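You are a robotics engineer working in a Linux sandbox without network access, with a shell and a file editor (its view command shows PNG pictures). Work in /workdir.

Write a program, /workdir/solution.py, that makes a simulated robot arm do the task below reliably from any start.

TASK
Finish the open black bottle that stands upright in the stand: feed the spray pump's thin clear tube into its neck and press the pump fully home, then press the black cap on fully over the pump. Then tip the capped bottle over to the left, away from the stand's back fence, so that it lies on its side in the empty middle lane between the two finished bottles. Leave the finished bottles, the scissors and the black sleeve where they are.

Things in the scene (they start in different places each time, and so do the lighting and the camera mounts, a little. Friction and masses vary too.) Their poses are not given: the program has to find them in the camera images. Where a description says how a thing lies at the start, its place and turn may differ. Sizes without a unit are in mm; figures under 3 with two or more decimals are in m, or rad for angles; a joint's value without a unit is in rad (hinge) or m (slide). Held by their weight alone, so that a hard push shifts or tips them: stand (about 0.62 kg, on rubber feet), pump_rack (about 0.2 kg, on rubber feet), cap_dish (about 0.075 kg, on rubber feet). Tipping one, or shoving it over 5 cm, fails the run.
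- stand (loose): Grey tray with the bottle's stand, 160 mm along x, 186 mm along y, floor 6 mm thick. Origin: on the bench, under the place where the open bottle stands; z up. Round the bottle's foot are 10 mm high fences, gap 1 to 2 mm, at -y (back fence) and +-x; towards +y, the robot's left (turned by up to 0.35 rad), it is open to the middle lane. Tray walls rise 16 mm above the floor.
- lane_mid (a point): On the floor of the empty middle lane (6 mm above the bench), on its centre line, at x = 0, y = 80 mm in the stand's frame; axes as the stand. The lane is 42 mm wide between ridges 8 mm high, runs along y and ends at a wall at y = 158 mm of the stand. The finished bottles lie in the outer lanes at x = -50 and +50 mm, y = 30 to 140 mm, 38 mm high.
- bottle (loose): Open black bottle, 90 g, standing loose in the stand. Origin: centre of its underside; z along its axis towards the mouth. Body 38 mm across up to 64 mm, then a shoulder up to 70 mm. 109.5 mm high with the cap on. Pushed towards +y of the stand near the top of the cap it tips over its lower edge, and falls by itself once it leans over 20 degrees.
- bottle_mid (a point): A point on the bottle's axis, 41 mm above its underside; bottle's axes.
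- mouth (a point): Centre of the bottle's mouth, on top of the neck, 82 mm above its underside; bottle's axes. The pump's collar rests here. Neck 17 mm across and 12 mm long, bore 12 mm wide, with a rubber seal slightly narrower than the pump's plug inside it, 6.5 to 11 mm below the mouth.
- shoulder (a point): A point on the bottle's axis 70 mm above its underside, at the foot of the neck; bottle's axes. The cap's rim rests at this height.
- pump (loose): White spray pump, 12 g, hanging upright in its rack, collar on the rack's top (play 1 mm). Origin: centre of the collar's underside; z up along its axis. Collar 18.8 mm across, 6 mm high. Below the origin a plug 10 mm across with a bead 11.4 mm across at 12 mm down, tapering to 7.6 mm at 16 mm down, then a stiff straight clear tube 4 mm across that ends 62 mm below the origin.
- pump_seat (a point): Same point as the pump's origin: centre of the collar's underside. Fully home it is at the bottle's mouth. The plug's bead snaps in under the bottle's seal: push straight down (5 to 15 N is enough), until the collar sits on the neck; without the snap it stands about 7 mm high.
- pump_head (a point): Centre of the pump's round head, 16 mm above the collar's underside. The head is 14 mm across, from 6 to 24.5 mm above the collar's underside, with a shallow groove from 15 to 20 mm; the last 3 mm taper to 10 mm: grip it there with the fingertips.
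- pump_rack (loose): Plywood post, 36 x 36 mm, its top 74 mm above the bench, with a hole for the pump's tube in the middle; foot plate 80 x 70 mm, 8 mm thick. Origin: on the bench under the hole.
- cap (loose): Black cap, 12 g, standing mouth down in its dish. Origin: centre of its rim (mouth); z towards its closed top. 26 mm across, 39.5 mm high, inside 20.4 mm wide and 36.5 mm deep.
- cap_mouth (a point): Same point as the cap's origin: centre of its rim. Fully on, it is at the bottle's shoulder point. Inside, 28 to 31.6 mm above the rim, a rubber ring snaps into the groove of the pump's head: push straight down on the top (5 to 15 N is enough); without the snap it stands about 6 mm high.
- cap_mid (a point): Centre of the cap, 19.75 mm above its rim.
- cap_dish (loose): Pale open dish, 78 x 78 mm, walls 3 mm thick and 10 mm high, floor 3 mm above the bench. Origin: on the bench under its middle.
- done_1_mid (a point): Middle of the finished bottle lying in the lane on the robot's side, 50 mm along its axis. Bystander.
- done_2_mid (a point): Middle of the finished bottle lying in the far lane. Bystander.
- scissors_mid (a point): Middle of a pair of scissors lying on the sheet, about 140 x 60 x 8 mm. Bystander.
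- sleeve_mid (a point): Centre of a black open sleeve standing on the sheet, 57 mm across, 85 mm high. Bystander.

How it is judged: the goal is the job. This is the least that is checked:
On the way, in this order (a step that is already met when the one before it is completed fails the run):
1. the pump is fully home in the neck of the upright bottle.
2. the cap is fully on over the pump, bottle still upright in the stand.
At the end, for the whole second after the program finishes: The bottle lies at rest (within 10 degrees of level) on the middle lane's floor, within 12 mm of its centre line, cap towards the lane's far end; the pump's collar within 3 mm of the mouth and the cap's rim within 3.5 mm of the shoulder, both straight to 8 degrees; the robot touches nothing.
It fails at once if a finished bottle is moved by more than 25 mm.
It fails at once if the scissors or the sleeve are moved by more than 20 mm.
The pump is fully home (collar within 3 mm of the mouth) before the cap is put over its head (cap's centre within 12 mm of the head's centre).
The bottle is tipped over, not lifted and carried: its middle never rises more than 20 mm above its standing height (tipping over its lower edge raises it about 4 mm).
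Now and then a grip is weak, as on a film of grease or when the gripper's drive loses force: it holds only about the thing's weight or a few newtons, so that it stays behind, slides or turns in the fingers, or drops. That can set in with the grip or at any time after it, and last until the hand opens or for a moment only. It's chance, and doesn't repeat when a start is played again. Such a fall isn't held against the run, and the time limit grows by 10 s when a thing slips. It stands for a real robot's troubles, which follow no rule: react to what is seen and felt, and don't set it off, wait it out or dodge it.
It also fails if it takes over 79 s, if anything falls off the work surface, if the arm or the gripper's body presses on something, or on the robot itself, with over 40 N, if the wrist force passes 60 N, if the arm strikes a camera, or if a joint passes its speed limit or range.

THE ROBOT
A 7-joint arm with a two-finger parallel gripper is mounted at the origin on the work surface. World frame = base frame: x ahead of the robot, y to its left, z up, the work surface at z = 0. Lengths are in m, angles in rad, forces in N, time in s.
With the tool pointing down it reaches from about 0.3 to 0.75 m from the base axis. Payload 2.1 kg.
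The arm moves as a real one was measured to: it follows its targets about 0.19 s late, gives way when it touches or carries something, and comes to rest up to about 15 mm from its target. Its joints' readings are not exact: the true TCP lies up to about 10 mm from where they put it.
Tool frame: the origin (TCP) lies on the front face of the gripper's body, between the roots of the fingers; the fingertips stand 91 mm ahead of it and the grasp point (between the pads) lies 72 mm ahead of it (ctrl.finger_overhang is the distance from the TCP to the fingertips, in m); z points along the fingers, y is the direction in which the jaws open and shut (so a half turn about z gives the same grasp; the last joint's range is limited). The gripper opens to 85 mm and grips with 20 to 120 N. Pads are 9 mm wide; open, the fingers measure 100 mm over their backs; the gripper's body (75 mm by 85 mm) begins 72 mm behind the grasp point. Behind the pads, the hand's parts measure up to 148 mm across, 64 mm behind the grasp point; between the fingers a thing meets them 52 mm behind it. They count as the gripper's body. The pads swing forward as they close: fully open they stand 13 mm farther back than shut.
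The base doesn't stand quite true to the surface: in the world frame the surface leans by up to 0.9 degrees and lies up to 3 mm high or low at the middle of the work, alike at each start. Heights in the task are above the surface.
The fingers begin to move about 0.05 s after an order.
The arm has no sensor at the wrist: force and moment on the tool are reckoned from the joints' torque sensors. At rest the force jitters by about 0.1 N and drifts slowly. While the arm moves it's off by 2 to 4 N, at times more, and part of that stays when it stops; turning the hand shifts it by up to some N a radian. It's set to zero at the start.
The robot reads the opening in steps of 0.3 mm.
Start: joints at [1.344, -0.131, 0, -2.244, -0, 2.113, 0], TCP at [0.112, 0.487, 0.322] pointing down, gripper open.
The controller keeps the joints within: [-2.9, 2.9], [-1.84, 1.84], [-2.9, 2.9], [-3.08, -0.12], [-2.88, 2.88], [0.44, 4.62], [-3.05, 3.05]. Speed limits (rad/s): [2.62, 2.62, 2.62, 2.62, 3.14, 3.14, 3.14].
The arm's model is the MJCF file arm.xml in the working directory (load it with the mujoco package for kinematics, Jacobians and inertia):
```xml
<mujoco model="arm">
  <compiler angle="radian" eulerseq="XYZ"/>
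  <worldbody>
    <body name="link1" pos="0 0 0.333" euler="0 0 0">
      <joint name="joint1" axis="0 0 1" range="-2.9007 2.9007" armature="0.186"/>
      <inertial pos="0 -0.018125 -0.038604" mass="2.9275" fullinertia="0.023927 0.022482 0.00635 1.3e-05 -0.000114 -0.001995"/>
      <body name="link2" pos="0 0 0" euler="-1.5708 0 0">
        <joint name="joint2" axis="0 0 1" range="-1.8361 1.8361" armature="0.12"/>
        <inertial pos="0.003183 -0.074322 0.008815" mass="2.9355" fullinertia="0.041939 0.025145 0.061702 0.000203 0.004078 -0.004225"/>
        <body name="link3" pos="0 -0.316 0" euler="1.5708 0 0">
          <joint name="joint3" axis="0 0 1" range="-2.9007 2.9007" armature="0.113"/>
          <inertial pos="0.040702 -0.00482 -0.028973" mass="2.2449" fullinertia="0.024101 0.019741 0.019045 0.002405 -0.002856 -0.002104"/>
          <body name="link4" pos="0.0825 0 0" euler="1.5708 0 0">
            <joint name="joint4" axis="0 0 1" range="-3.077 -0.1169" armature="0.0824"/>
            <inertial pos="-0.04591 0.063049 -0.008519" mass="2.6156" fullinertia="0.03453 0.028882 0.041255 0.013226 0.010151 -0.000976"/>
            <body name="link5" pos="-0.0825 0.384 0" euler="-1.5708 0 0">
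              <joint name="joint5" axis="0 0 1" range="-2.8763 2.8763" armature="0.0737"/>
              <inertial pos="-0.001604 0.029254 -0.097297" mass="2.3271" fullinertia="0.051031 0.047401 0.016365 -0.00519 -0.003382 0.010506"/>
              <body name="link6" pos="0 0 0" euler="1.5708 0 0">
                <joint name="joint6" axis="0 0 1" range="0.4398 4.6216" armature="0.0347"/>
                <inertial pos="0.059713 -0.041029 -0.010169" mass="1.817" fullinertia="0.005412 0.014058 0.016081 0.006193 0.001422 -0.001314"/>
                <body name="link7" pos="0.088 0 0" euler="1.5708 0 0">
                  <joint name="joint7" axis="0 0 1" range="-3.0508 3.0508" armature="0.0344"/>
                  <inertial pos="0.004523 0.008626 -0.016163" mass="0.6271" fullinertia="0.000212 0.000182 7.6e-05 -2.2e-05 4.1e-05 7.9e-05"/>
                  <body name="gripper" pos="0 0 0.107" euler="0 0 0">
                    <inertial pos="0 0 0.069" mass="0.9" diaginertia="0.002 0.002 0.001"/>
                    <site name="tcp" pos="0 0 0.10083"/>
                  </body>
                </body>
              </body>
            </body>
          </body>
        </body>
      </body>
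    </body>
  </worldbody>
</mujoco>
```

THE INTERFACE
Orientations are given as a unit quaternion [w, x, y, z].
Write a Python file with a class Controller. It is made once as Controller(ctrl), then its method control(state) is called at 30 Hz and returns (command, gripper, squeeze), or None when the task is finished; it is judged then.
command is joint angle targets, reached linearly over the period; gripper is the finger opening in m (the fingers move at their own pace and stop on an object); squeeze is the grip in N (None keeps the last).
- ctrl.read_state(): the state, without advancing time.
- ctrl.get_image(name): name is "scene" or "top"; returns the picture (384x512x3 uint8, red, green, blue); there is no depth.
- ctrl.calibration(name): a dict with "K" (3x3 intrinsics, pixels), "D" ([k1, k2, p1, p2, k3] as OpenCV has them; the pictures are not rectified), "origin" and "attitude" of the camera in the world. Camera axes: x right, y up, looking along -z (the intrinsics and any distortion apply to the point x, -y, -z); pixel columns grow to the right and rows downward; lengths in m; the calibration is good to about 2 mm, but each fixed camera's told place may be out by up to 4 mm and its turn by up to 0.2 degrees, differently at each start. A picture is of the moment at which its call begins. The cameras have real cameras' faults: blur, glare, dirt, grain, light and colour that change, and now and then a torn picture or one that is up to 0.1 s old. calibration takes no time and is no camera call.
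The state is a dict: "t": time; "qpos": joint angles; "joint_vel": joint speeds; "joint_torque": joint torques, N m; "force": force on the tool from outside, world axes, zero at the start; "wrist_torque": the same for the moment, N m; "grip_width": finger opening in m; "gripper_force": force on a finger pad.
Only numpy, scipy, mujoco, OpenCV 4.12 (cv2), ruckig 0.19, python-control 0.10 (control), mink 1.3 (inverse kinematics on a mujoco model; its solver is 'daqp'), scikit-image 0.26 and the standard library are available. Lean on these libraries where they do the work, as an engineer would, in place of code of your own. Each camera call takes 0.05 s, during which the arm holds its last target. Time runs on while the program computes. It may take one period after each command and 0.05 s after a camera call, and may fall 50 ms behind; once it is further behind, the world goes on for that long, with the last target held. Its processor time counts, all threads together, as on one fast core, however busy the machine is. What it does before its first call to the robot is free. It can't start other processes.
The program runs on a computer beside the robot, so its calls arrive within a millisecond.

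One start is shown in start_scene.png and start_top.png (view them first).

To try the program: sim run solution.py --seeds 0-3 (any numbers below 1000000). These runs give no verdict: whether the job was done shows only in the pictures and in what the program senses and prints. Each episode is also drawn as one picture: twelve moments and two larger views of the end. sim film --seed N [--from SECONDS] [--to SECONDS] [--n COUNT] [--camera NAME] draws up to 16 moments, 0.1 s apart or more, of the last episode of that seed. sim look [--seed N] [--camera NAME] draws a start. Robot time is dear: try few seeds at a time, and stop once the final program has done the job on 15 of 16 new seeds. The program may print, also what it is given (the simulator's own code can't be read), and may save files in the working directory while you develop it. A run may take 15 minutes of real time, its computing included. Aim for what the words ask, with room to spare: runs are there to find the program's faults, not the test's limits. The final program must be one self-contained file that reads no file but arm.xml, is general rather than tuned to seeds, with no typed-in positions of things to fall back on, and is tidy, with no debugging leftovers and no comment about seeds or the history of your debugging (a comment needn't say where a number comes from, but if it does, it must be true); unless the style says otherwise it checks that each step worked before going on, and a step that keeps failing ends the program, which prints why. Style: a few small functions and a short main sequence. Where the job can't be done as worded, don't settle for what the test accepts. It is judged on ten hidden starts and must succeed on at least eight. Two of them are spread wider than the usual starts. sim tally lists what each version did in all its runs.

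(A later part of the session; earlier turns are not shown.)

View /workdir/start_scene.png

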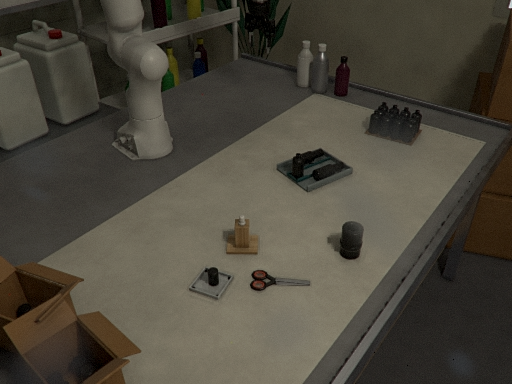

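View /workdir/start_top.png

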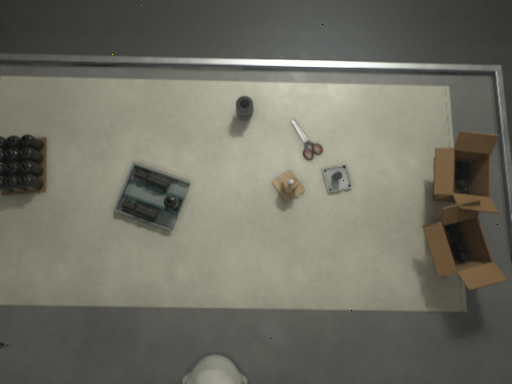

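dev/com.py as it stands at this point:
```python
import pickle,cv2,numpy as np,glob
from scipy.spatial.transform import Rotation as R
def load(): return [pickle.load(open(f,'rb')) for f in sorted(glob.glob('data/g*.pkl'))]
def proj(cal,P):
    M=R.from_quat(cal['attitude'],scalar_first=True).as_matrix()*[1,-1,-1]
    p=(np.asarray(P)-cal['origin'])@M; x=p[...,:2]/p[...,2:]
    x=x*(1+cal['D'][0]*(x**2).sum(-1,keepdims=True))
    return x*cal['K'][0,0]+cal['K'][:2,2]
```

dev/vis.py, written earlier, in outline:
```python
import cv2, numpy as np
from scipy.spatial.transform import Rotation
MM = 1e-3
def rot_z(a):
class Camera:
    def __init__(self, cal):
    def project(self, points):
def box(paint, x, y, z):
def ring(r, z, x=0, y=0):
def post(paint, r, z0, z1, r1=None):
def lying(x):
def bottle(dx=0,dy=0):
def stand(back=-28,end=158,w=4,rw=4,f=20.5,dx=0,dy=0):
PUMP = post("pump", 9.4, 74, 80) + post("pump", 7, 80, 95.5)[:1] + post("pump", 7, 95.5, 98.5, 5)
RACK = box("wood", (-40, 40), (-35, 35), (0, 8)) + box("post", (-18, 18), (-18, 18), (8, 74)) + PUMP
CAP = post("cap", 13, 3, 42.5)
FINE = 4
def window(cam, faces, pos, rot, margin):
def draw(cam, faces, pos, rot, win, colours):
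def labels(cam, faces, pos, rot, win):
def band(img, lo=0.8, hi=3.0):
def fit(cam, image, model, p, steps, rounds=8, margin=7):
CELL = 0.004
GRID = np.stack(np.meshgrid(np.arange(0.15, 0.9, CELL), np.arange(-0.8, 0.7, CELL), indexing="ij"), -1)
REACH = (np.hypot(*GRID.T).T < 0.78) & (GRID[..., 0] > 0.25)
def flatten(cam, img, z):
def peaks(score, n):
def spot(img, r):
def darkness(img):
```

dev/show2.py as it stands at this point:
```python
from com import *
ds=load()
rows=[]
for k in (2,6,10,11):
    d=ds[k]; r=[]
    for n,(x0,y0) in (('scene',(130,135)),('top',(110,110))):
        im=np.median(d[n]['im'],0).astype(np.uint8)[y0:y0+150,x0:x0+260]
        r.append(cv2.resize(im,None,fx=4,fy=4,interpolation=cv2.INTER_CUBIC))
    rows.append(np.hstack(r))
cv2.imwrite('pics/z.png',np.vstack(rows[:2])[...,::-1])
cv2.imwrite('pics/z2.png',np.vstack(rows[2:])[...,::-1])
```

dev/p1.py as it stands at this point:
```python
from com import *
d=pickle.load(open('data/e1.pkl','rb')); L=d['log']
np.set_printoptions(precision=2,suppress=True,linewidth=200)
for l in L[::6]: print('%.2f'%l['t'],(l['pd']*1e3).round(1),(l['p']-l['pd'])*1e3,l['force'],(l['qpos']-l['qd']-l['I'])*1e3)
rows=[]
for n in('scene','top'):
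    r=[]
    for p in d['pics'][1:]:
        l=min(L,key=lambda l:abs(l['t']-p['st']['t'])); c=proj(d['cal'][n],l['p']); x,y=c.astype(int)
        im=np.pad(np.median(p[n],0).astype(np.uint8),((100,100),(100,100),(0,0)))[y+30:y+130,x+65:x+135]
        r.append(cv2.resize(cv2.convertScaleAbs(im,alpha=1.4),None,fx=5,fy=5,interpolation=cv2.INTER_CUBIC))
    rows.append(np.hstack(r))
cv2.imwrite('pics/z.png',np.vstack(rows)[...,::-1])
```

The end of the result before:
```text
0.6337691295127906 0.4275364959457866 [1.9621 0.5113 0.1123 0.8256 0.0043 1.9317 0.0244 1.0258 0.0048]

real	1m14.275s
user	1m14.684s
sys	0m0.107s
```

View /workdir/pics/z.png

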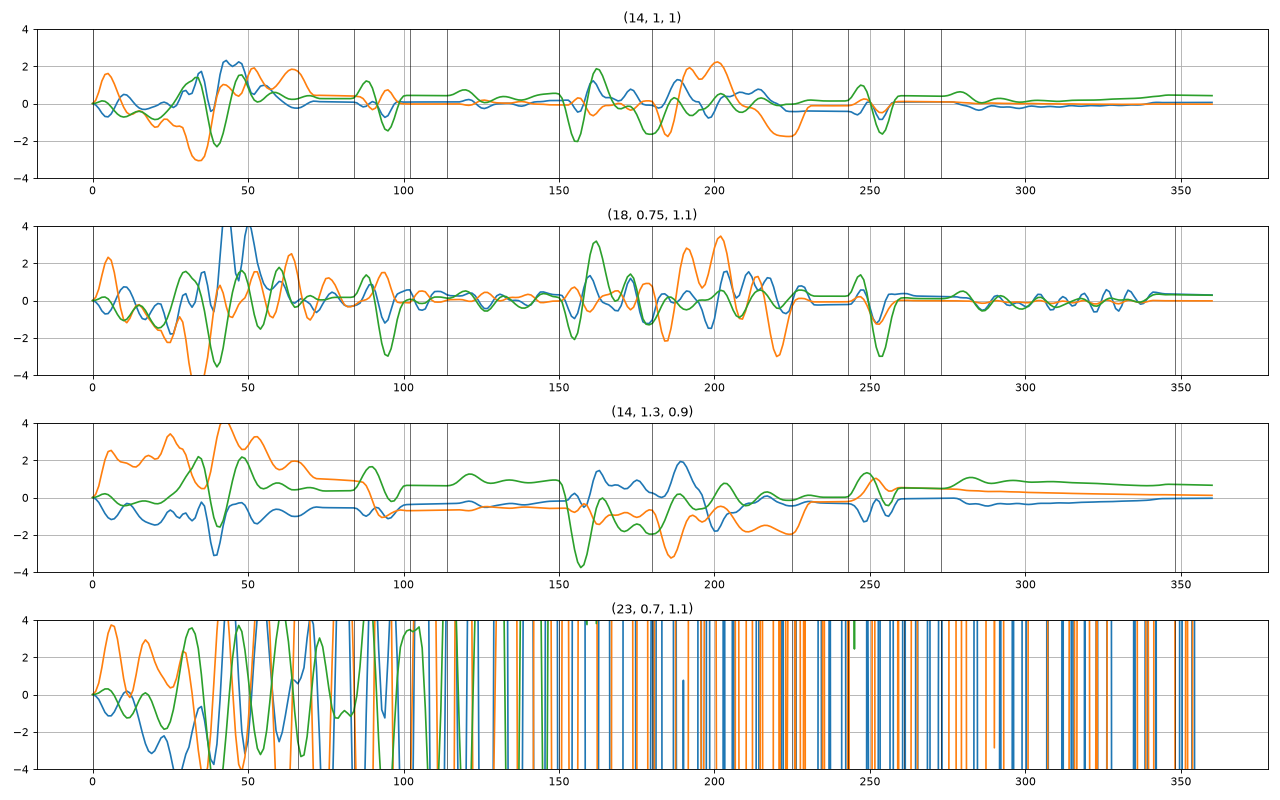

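```bash
cd /workdir; cat > dev/arm.py <<'E'
import mink, mujoco, numpy as np, ruckig
from scipy.spatial.transform import Rotation
MM = 1e-3
DT = 1 / 30
UP = np.array([0, 0, 1.0])
def rot_z(a):
    return Rotation.from_euler("z", a).as_matrix()
def pointing_down(yaw):
    return rot_z(yaw) * [1, -1, -1]

class Arm:
    """Moves the shut fingertips' point, tool pointing down. Motions are generators of commands."""
    STIFF = np.array([41, 52, 52, 12.5, 26, 26, 4.2]), np.repeat([300, 4.1], 3)
    DAMP = np.array([6.6, 12.2, 10.9, 4.2, 3.1, 3.3, 0.63]), np.repeat([31, 0.66], 3)
    FRICTION = np.array([0.65, 0.8, 0.5, 0.55, 0.42, 0.45, 0.11])

    def __init__(self, ctrl):
        model = mujoco.MjModel.from_xml_path("arm.xml")
        self.plan, self.real = mink.Configuration(model), mink.Configuration(model)
        self.reach = mink.FrameTask("tcp", "site", 1, 1)
        self.posture = mink.PostureTask(model, [1e-3, 1e-3, 0.03, 1e-3, 1e-3, 1e-3, 1e-3])
        self.overhang = ctrl.finger_overhang
        self.sense(ctrl.read_state())
        q = self.state["qpos"]
        self.plan.update(q)
        self.posture.set_target(q)
        self.past, self.trim = [q, q], np.zeros(7)
        self.goal = np.r_[self.tip, np.arctan2(self.rot[1, 0], self.rot[0, 0])]
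        self.opening, self.squeeze = 0.0, 20

    def sense(self, state):
        self.state = state
        self.real.update(state["qpos"])
        tcp = self.real.get_transform_frame_to_world("tcp", "site")
        self.rot, self.tip = tcp.rotation().as_matrix(), tcp.apply(self.overhang * UP)

    def command(self):
        self.reach.set_target(mink.SE3.from_rotation_and_translation(
            mink.SO3.from_matrix(pointing_down(self.goal[3])), self.goal[:3] + self.overhang * UP))
        for _ in range(2):
            self.plan.integrate_inplace(mink.solve_ik(self.plan, [self.reach, self.posture], 1, "daqp", 1e-6), 1)
        q, (q2, q1) = self.plan.q, self.past
        self.past = [q1, q]
        vel, acc, err = (q - q1) / DT, (q - 2 * q1 + q2) / DT ** 2, q2 - self.state["qpos"]
        jac = self.plan.get_frame_jacobian("tcp", "site")
        stiff, damp = (np.diag(joint) + jac.T * tool @ jac for joint, tool in (self.STIFF, self.DAMP))
        torque = self.plan.get_inertia_matrix() @ acc + damp @ vel + self.FRICTION * np.tanh((vel + 2 * err) / 0.006)
        self.trim = np.clip(self.trim + 1.5 * DT * np.clip(err, -0.004, 0.004), -0.01, 0.01)
        target = q + np.linalg.solve(stiff, torque) + 1.2 * err + self.trim + 0.02 * vel + 0.08 * (vel - self.state["joint_vel"])
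        return target, self.opening, self.squeeze

    def wait(self, seconds):
        for _ in range(round(seconds / DT)):
            yield self.command()

    def move(self, point, yaw=None, speed=0.45):
        inp, path = ruckig.InputParameter(4), ruckig.Trajectory(4)
        inp.current_position, inp.target_position = self.goal, [*point, self.goal[3] if yaw is None else yaw]
        inp.max_velocity, inp.max_acceleration, inp.max_jerk = [speed] * 3 + [1.2], [0.8] * 3 + [3], [3] * 3 + [12]
        inp.synchronization = ruckig.Synchronization.Phase
        ruckig.Ruckig(4).calculate(inp, path)
        for t in np.arange(DT, path.duration + 3 * DT, DT):
            self.goal = np.array(path.at_time(min(t, path.duration))[0])
            yield self.command()
E
cat > dev/exp2.py <<'E'
import pickle
class Controller:
    def __init__(s, ctrl):
        s.c=ctrl; s.a=Arm(ctrl); s.log=[]; s.pics=[]; s.gen=s.main()
    def snap(s):
        a=s.a; s.pics.append(dict(st=a.state,tip=a.tip,rot=a.rot,scene=[s.c.get_image('scene') for _ in range(4)]))
    def main(s):
        a=s.a; s.snap()
        yield from a.move([.5,.1,.2],.7)
        yield from a.move([.56,-.42,.15],-.9)
        yield from a.move([.62,-.42,.04],-.9)
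        for y in (-.9,-.45,0,.45,.9,1.35,1.8):
            yield from a.move([.62,-.42,.04],y); yield from a.wait(.3); s.snap()
        yield from a.move([.62,-.42,.02],.7); yield from a.wait(.3)
        f0=a.state['force'][2]
        while a.state['force'][2]-f0<15 and a.goal[2]>-.03:
            a.goal[2]-=.015*DT; yield a.command()
        yield from a.move([.62,-.42,.04]);
        for g in (.014,.026):
          a.opening=g; yield from a.wait(.6); s.snap()
        pickle.dump(dict(log=s.log,pics=s.pics,cal={n:s.c.calibration(n) for n in('scene','top')}),open('data/e2.pkl','wb'))
    def control(s,st):
        s.a.sense(st); s.log.append(dict(st,tip=s.a.tip,goal=s.a.goal.copy())); return next(s.gen,None)
E
cat dev/arm.py dev/exp2.py > dev/run.py; sim run dev/run.py --seeds 1
cat > dev/p2.py <<'E'
from com import *
import matplotlib.pyplot as P
d=pickle.load(open('data/e2.pkl','rb')); L=d['log']
g=lambda k:np.array([l[k] for l in L]); t=g('t')
f,a=P.subplots(3,figsize=(16,9)); a[0].plot(t[:-1],(g('tip')[1:]-g('goal')[:-1,:3])*1e3); a[0].set_ylim(-5,5);a[1].plot(t,g('force')); a[2].plot(t,g('tip')[:,2]*1e3); a[2].set_ylim(-10,50); [x.grid() for x in a]
P.tight_layout();P.savefig('pics/z2.png',dpi=80)
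r=[]
for p in d['pics'][1:]:
    x,y=proj(d['cal']['scene'],p['tip']).astype(int)
    im=np.mean(p['scene'],0)[y-70:y+8,x-35:x+35]
    r.append(cv2.resize((255*(im/170)**.7).clip(0,255).astype(np.uint8),None,fx=6,fy=6,interpolation=cv2.INTER_CUBIC))
    print(p['st']['grip_width'])
r.append(r[0]*0)
cv2.imwrite('pics/z.png',np.vstack([np.hstack(r[:5]),np.hstack(r[5:])])[...,::-1])
E
python dev/p2.py
```

View /workdir/pics/z.png

View /workdir/pics/z2.png

```text
seed 1: ran (23.0 s)
  peaks (forces smoothed over 0.04 s; joint_speed as a share of its limit): {'wrist_N': 16.4, 'joint_speed': 0.59}
seed 1 drawn, picture: /workdir/pics/film_16_1.png
1 run
0.0
0.0
0.0
0.0
0.0
0.0
0.0
0.014025000000000001
0.026125000000000002
```

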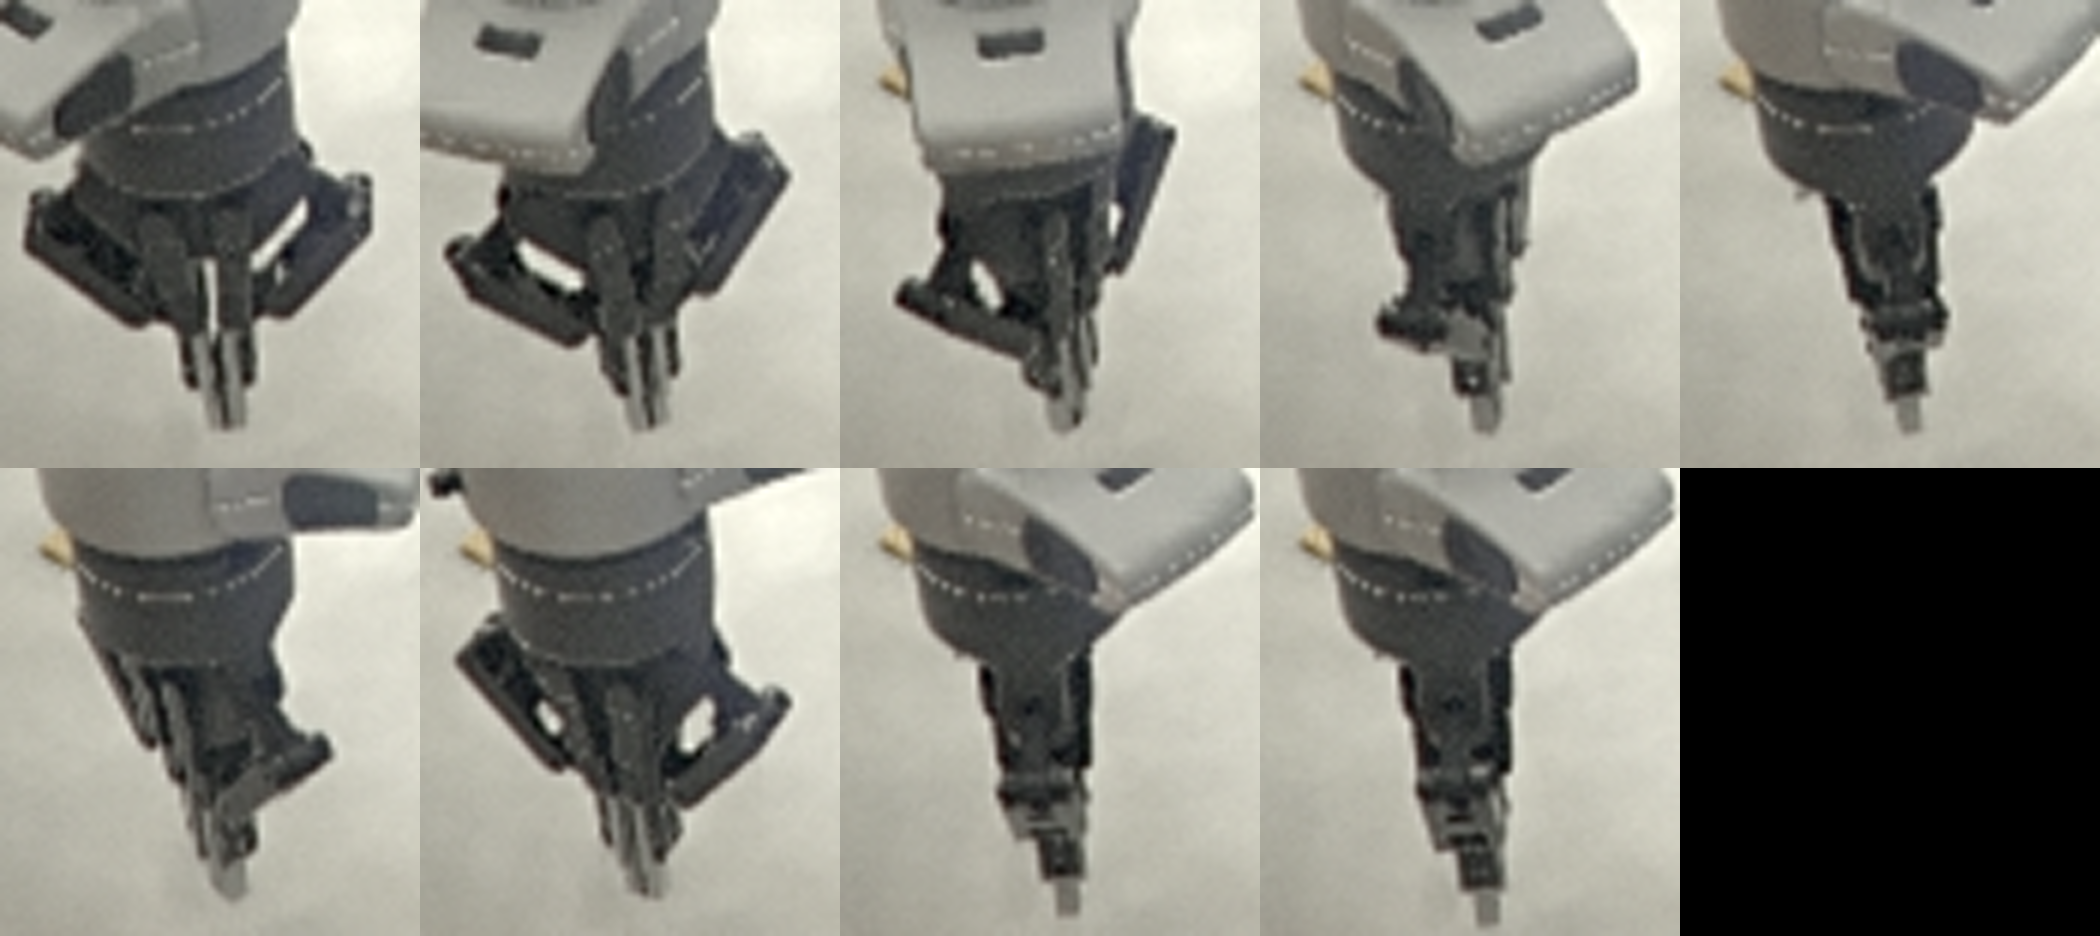

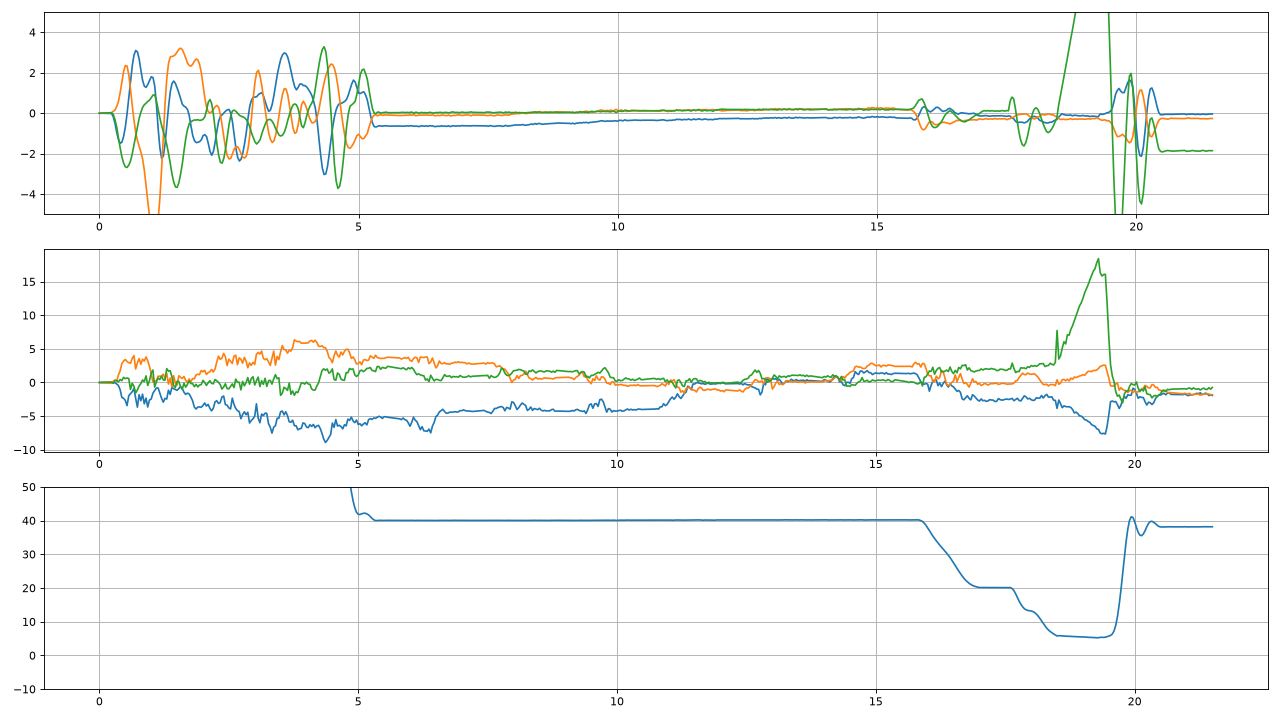

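```bash
cd /workdir; cat > dev/handfit.py <<'E'
from com import *
from vis import *
import vis
from scipy.optimize import least_squares
np.set_printoptions(precision=1,suppress=True,linewidth=200)
def bar(paint,a,b,thick,wide):
    a,b=np.array(a),np.array(b); n=np.array([[0,-1],[1,0]])@(b-a); n=n/np.linalg.norm(n)*thick/2
    pts=np.array([[x,*p] for x in(-wide/2,wide/2) for p in (a+n,a-n,b+n,b-n)])*MM
    return [(paint,pts*[1,s,1],None) for s in(1,-1)]
def hand(v):
    return (bar('link',v[0:2],v[2:4],v[4],v[5])+bar('link',v[6:8],v[8:10],v[10],v[11])+bar('link',v[12:14],v[14:16],v[16],v[17])
      +bar('link',v[18:20],v[20:22],v[22],v[23])+bar('link',(v[24],v[25]),(v[24],55),v[26],v[27])
      +[('link',np.r_[ring(37.5,v[30]),ring(37.5,190)],None),('link',np.array([[s*v[31],t*y,z] for s in(1,-1) for t in(1,-1) for y,z in((v[32],v[33]),(v[34],v[35]))])*MM,None)]
      +bar('pad',(v[28]/2,0),(v[28]/2,v[29]),v[28],9))
v0=np.array([68,103,28,58,12,22, 30,126,66,100,12,20, 13,120,10,50,12,38, 30,62,10,50,12,15, 10,18,7,14, 7,45, 135,15,15,91,38,120.])
sets=[]
d=pickle.load(open('data/e2.pkl','rb')); cam=Camera(d['cal']['scene']); bg=np.mean(d['pics'][0]['scene'],0)
for p in d['pics'][1:8]: sets.append((0,np.mean(p['scene'],0),p['tip'],p['rot']*[1,-1,-1]))
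d=pickle.load(open('data/e1.pkl','rb')); 
for k,g in((3,1),(4,2)):
    p=d['pics'][k]; l=min(d['log'],key=lambda l:abs(l['t']-p['st']['t'])); sets.append((g,np.mean(p['scene'],0),l['p'],rot_z(-.75)))
F0=hand(v0); wins=[window(cam,[(0,np.array([[0,s*.07,z] for s in(1,-1) for z in(0,.1)]+[[0,0,0]]),None)],t,rot_z(-.9),6) for g,im,t,r in sets]
def resid(v,off,k,show=False):
    g,im,t,r=sets[k]; (x0,y0),(x1,y1)=wins[k]
    c=labels(cam,hand(v),t+cam.axes[:,:2]@off*MM,r,wins[k])
    c=np.dstack([c,bg[y0:y1,x0:x1]*(1-c.sum(2,keepdims=True))/100])
    A=band(c,.7); s=band(im[y0:y1,x0:x1],.6); col=np.linalg.solve(A.T@A+.01*np.eye(A.shape[1]),A.T@s)
    if show: return im[y0:y1,x0:x1],c@col,(s-A@col).reshape(y1-y0,x1-x0,3)*3+128
    return (s-A@col).mean(1)
def lsq(f,x,h,n):
    for it in range(n):
        r=f(x); w=1/(1+(r/8)**2)
        J=np.stack([(f(x+d)-f(x-d))/2/h for d in np.eye(len(x))*h],1)
        x=x-np.clip(np.linalg.solve(J.T@(J*w[:,None])+np.eye(len(x))*8,J.T@(r*w)),-3,3)
    return x,f(x).std()
x=np.r_[v0,np.zeros(6)]; n=len(v0); use=[0,0,1,2,5,6,7,8]
f=lambda x:np.concatenate([resid(x[:n],x[n+2*sets[k][0]:][:2],k) for k in use]+[(x[:n]-v0)*2])
o,_=lsq(lambda o:f(np.r_[v0,o]),x[n:],1,8); print(o)
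x,s=lsq(f,np.r_[v0,o],.8,18); print(repr(x),s)
for k in range(9): print(k,lsq(lambda o:resid(x[:n],o,k),x[n+2*sets[k][0]:][:2],.8,6))
np.save('data/hand.npy',x)
cv2.imwrite('pics/z.png',np.hstack([np.vstack([cv2.resize(a.clip(0,255).astype(np.uint8),(300,260),interpolation=cv2.INTER_CUBIC) for a in resid(x[:n],x[n+2*sets[k][0]:][:2],k,True)]) for k in (0,1,2,6,7,8)])[...,::-1])
E
OMP_NUM_THREADS=1 python dev/handfit.py
```

View /workdir/pics/z.png

```text
[ 2.8 -7.7  0.7 -7.3 -4.8 -4.3]
array([ 56.9, 104. ,  23.2,  62. ,  10.7,  24.1,  30. , 129.3,  51.4, 100.5,  16.1,   6.7,  13.8, 119.8,   7.3,  54.9,  10.7,  22.7,  24.4,  64.6,   9.5,  59.5,  10.3,  14.1,   7.8,  23.4,   9.3,
        12.7,   6.9,  39.7, 133.7,   7.1,  17.6,  86. ,  39.7, 115.9,   3.7,  -2.2,   1.9,  -1.7,  -4. ,  -1.2]) 6.398875940729568
0 (array([ 3.6, -2.3]), np.float64(5.561147182583281))
1 (array([ 3.6, -2.1]), np.float64(6.26618661071533))
2 (array([ 3.6, -1.6]), np.float64(7.228332695297455))
3 (array([ 3.8, -2.8]), np.float64(5.7459883333396515))
4 (array([ 4.1, -3.5]), np.float64(8.08757167781155))
5 (array([ 4. , -2.3]), np.float64(5.373081266489286))
6 (array([ 3.7, -2.1]), np.float64(6.2848028470602015))
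7 (array([ 1.9, -1.6]), np.float64(4.614941406927605))
8 (array([-3.9, -1.1]), np.float64(9.71147904885155))
```

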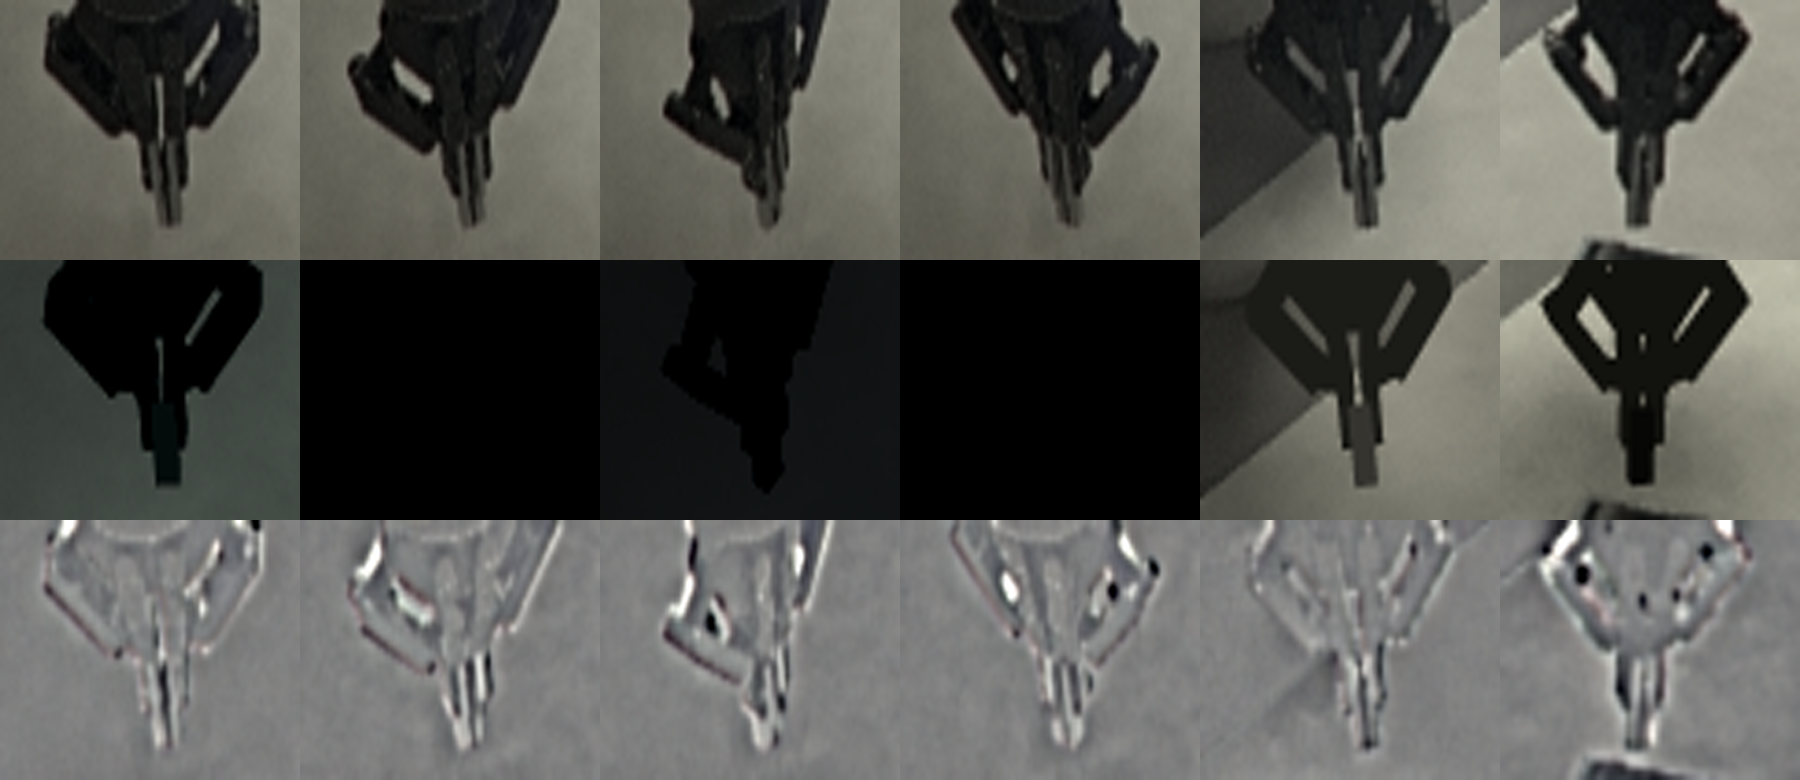

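```bash
cd /workdir; cat > dev/t2.py <<'E'
from com import *
from vis import *
np.set_printoptions(precision=1,suppress=True,linewidth=200)
ds=load()
def outline(yaw):
    g=(np.stack(np.mgrid[-50:51,-50:51],-1)*CELL)@rot_z(yaw)[:2,:2]/MM
    x,y=abs(g[...,0]),g[...,1]
    inside=(x<80)&(abs(y-65)<93); rim=(x<105)&(abs(y-65)<118)&~inside
    return (inside/inside.sum()-rim/rim.sum()).astype(np.float32)
def lying(x,y=0):
    return [(("done", 0, 0), np.r_[ring(r, y0+y, x, 25), ring(r, y1+y, x, 25)][:, [0, 2, 1]], None) for r, y0, y1 in ((13, 100, 139.5), (19, 30, 96))]
def stand(end,w,rw,f,fy,dx,dy,x1,y1,x2,y2,hs,rs):
  back=end-186
  B=[(p,v+[dx*MM,dy*MM,0],n) for p,v,n in post("bottle", 19, 6, 70)[:1] + post("shoulder", 19, 70, 76, rs)[:1] + post("neck", 8.5, 76, 88)+post("bore",6,88,88)[1:]]
  return (box("floor", (-80, 80), (back, end), (0, 6)) + box("wall", (-80, -80+w), (back, end), (0, 22))
    + box("wall", (-80, 80), (end-w, end), (0, 22)) + lying(x1,y1)
    + box("fence", (-21-rw, -21), (20, end-w), (6, 14)) + box("fence", (21, 21+rw), (20, end-w), (6, 14)) + lying(x2,y2)
    + box("fence", (-f-rw, -f), (-fy-rw, 20), (6, 16))+B[:1]+ box("fence", (f, f+rw), (-fy-rw, 20), (6, 16))+ box("fence", (-f-rw, f+rw), (-fy-rw, -fy), (6, 16))+B[1:] + box("wall", (80-w, 80), (back, end), (0, 22)))
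v0=np.array([158,4,4,20.5,20.5,0,0,-50,0,50,0,0,12.])
out=[];res={'scene':[],'top':[]}
for k,d in enumerate(ds):
    cams={n:Camera(d[n]['cal']) for n in('scene','top')}
    ims={n:np.median(d[n]['im'][:5],0).astype(np.float32) for n in cams}
    dark=sum(flatten(cams[n],np.clip(darkness(ims[n]),-1,.4),0.012) for n in cams)
    dark=sum(flatten(cams[n],-np.log(ims[n].mean(2)+20),0.012) for n in cams)
    yaws=np.arange(-.6,.61,.1)
    sc=np.array([cv2.filter2D(dark,-1,outline(a)) for a in yaws]); i=peaks(sc.max(0),1)[0]
    s0=[*GRID[i],yaws[sc[:,i[0],i[1]].argmax()]]
    if k==11: s0=[.452,.02,-.35]
    for n in cams:
        F=stand(*v0)
        p,s=fit(cams[n],ims[n],lambda p:(F,np.r_[p[:2],0],rot_z(p[2])),s0,[.0015,.0015,.02],15)
        p,s2=fit(cams[n],ims[n],lambda p:(stand(158,*p[4:]),np.r_[p[:2],0],rot_z(p[2])),np.r_[p,v0],np.r_[.0015,.0015,.02,np.ones(13)],10)
        print(k,n,p[:3]*1e3,p[4:],round(s,2),round(s2,2)); res[n].append(p[4:])
        if k in(1,6,10,12):
          a,b,r=fit.dbg
          b=b+(a-b).mean((0,1))
          out.append(np.vstack([cv2.resize(np.clip(x*1.8,0,255).astype(np.uint8),(500,400),interpolation=cv2.INTER_CUBIC) for x in(a,b)]))
for n in res: print(n,np.median(res[n],0),np.std(res[n],0))
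cv2.imwrite('pics/z.png',np.vstack([np.hstack(out[:4]),np.hstack(out[4:])])[...,::-1])
E
OMP_NUM_THREADS=1 python dev/t2.py
```

View /workdir/pics/z.png

```text
0 scene [ 622.4   82.1 -351.2] [  1.4   6.6  21.2  21.2  -0.6  -2.8 -49.1  -4.1  52.4  -3.    0.   10.3] 0.47 0.54
0 top [ 636.6   71.  -337.8] [  4.9  14.5  12.8  10.1  -3.3  -2.3 -56.4   0.1  46.6  -1.    0.   12. ] 0.44 0.49
1 scene [532.8 143.4 309.9] [  3.4   6.6  20.6  24.1  -3.2  -0.5 -41.7 -17.6  53.6 -16.7   0.    9.8] 0.5 0.61
1 top [533.  146.3 314.9] [  3.   11.3  14.6  15.2  -2.6  -3.4 -54.4  -2.3  47.8  -7.7   0.   12. ] 0.38 0.43
2 scene [ 510.7  149.7 -298.6] [  5.2  11.3  16.8  15.    0.3  -5.  -50.4  -4.6  51.9  -6.4   0.   14.7] 0.65 0.69
2 top [ 518.2  140.3 -294.8] [  3.9   8.9  19.1  14.   -3.7  -3.9 -46.3   1.1  47.8  -5.4   0.   12. ] 0.5 0.57
3 scene [453.6  -4.   54.9] [  3.1   8.2  19.8  24.6  -1.1  -4.6 -50.   -7.8  51.5  -6.9   0.   17.8] 0.72 0.79
3 top [455.   -4.9  53.4] [  6.1  13.4  13.8  18.1   0.8  -5.9 -50.8  -8.2  53.6   2.1   0.   12. ] 0.37 0.46
4 scene [ 549.3    2.8 -286.3] [  1.4   4.2  22.4  21.9   0.   -3.9 -50.2  -0.   50.8  -3.5   0.   17.6] 0.59 0.62
4 top [ 556.1   -3.4 -289.9] [  5.    6.1  18.1  20.3  -0.4  -4.2 -50.3   1.5  49.9   1.    0.   12. ] 0.59 0.62
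5 scene [ 566.9    0.4 -154.1] [  2.8   5.2  21.8  20.3  -4.1  -1.7 -49.5  -3.   51.6  -5.4   0.   14.2] 0.54 0.58
5 top [ 568.8   -1.2 -157.4] [  3.5   8.6  16.4  14.4  -1.2  -2.3 -51.5   3.4  49.    0.7   0.   12. ] 0.53 0.55
6 scene [577.1  33.  204. ] [  4.1   8.3  19.3  21.5  -2.6  -2.8 -51.4  -5.8  51.1  -9.5   0.   11.1] 0.63 0.69
6 top [572.9  43.8 199.3] [  4.3   9.4  18.1  22.1  -4.9 -12.2 -55.3  -8.   46.6 -10.7   0.   12. ] 0.39 0.47
7 scene [ 554.2   80.2 -201.1] [  3.3   8.9  19.   19.4   0.9  -7.  -50.2  -7.2  51.3  -7.    0.   17.9] 0.77 0.77
7 top [ 553.1   75.8 -187.1] [  5.8  10.2  17.1  23.5   0.7  -6.8 -52.1  -9.4  35.  -10.6   0.   12. ] 0.41 0.53
8 scene [427.6 -47.4 -81.9] [  1.6   7.   18.8  20.    0.5  -4.1 -49.3  -6.6  52.7  -6.7   0.   15.9] 0.64 0.68
8 top [428.5 -51.4 -88.2] [  5.3   9.9  16.6  16.4   0.9  -3.9 -52.8  -4.   49.8  -4.2   0.   12. ] 0.49 0.55
9 scene [500.9  69.1 198.8] [  1.4   5.7  20.4  28.2  -3.1  -0.9 -51.9  -4.4  53.4 -10.2   0.    9.7] 0.69 0.8
9 top [512.   60.8 190.1] [  4.6   5.5  18.9  18.3   0.4  -4.7 -50.4   2.4  50.    5.8   0.   12. ] 0.39 0.66
10 scene [ 531.6  123.5 -230.7] [  1.9   7.9  18.5  19.1   2.4  -4.1 -47.7  -3.   51.7  -5.7   0.   12.4] 0.79 0.83
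10 top [ 526.7  130.7 -229.9] [  6.3   9.9  17.7  18.4  -0.8  -4.  -51.5   1.6  49.1  -3.8   0.   12. ] 0.36 0.46
11 scene [ 453.    21.9 -378.5] [ 13.5   1.7  15.3  25.6  -8.6  -1.6 -40.3  -6.2  51.3 -22.3   0.    9.2] 0.08 0.14
11 top [ 453.    21.9 -326.1] [  5.4  -0.5  23.9  24.   -4.2  -2.7 -45.3  -5.   54.5  -9.3   0.   12. ] 0.19 0.23
12 scene [ 523.9   68.2 -251.2] [  3.9   6.5  20.5  24.7   0.5  -5.8 -46.7  -4.6  55.6  -8.    0.   18.2] 0.61 0.71
12 top [ 527.2   57.  -251.3] [  5.4  16.8   9.9   9.9  -3.7  -2.3 -57.5   0.5  47.   -3.5   0.   12. ] 0.34 0.49
13 scene [ 517.3   76.7 -170.1] [  2.2   5.2  21.6  21.   -0.3  -4.9 -48.   -2.6  51.7  -5.8   0.   16.1] 0.62 0.66
13 top [ 521.2   77.7 -172.3] [  5.8   6.7  18.2  19.3  -0.4  -4.5 -49.6  -0.6  50.7  -3.5   0.   12. ] 0.56 0.59
scene [  3.    6.6  20.1  21.3  -0.4  -4.  -49.4  -4.6  51.7  -6.8   0.   14.4] [3.  2.2 1.9 3.2 2.7 1.9 3.3 3.9 1.2 5.  0.  3.3]
top [  5.1   9.6  17.4  18.2  -1.   -3.9 -51.5  -0.3  49.1  -3.7   0.   12. ] [1.  4.1 3.2 4.3 2.  2.5 3.3 4.1 4.4 4.8 0.  0. ]
```

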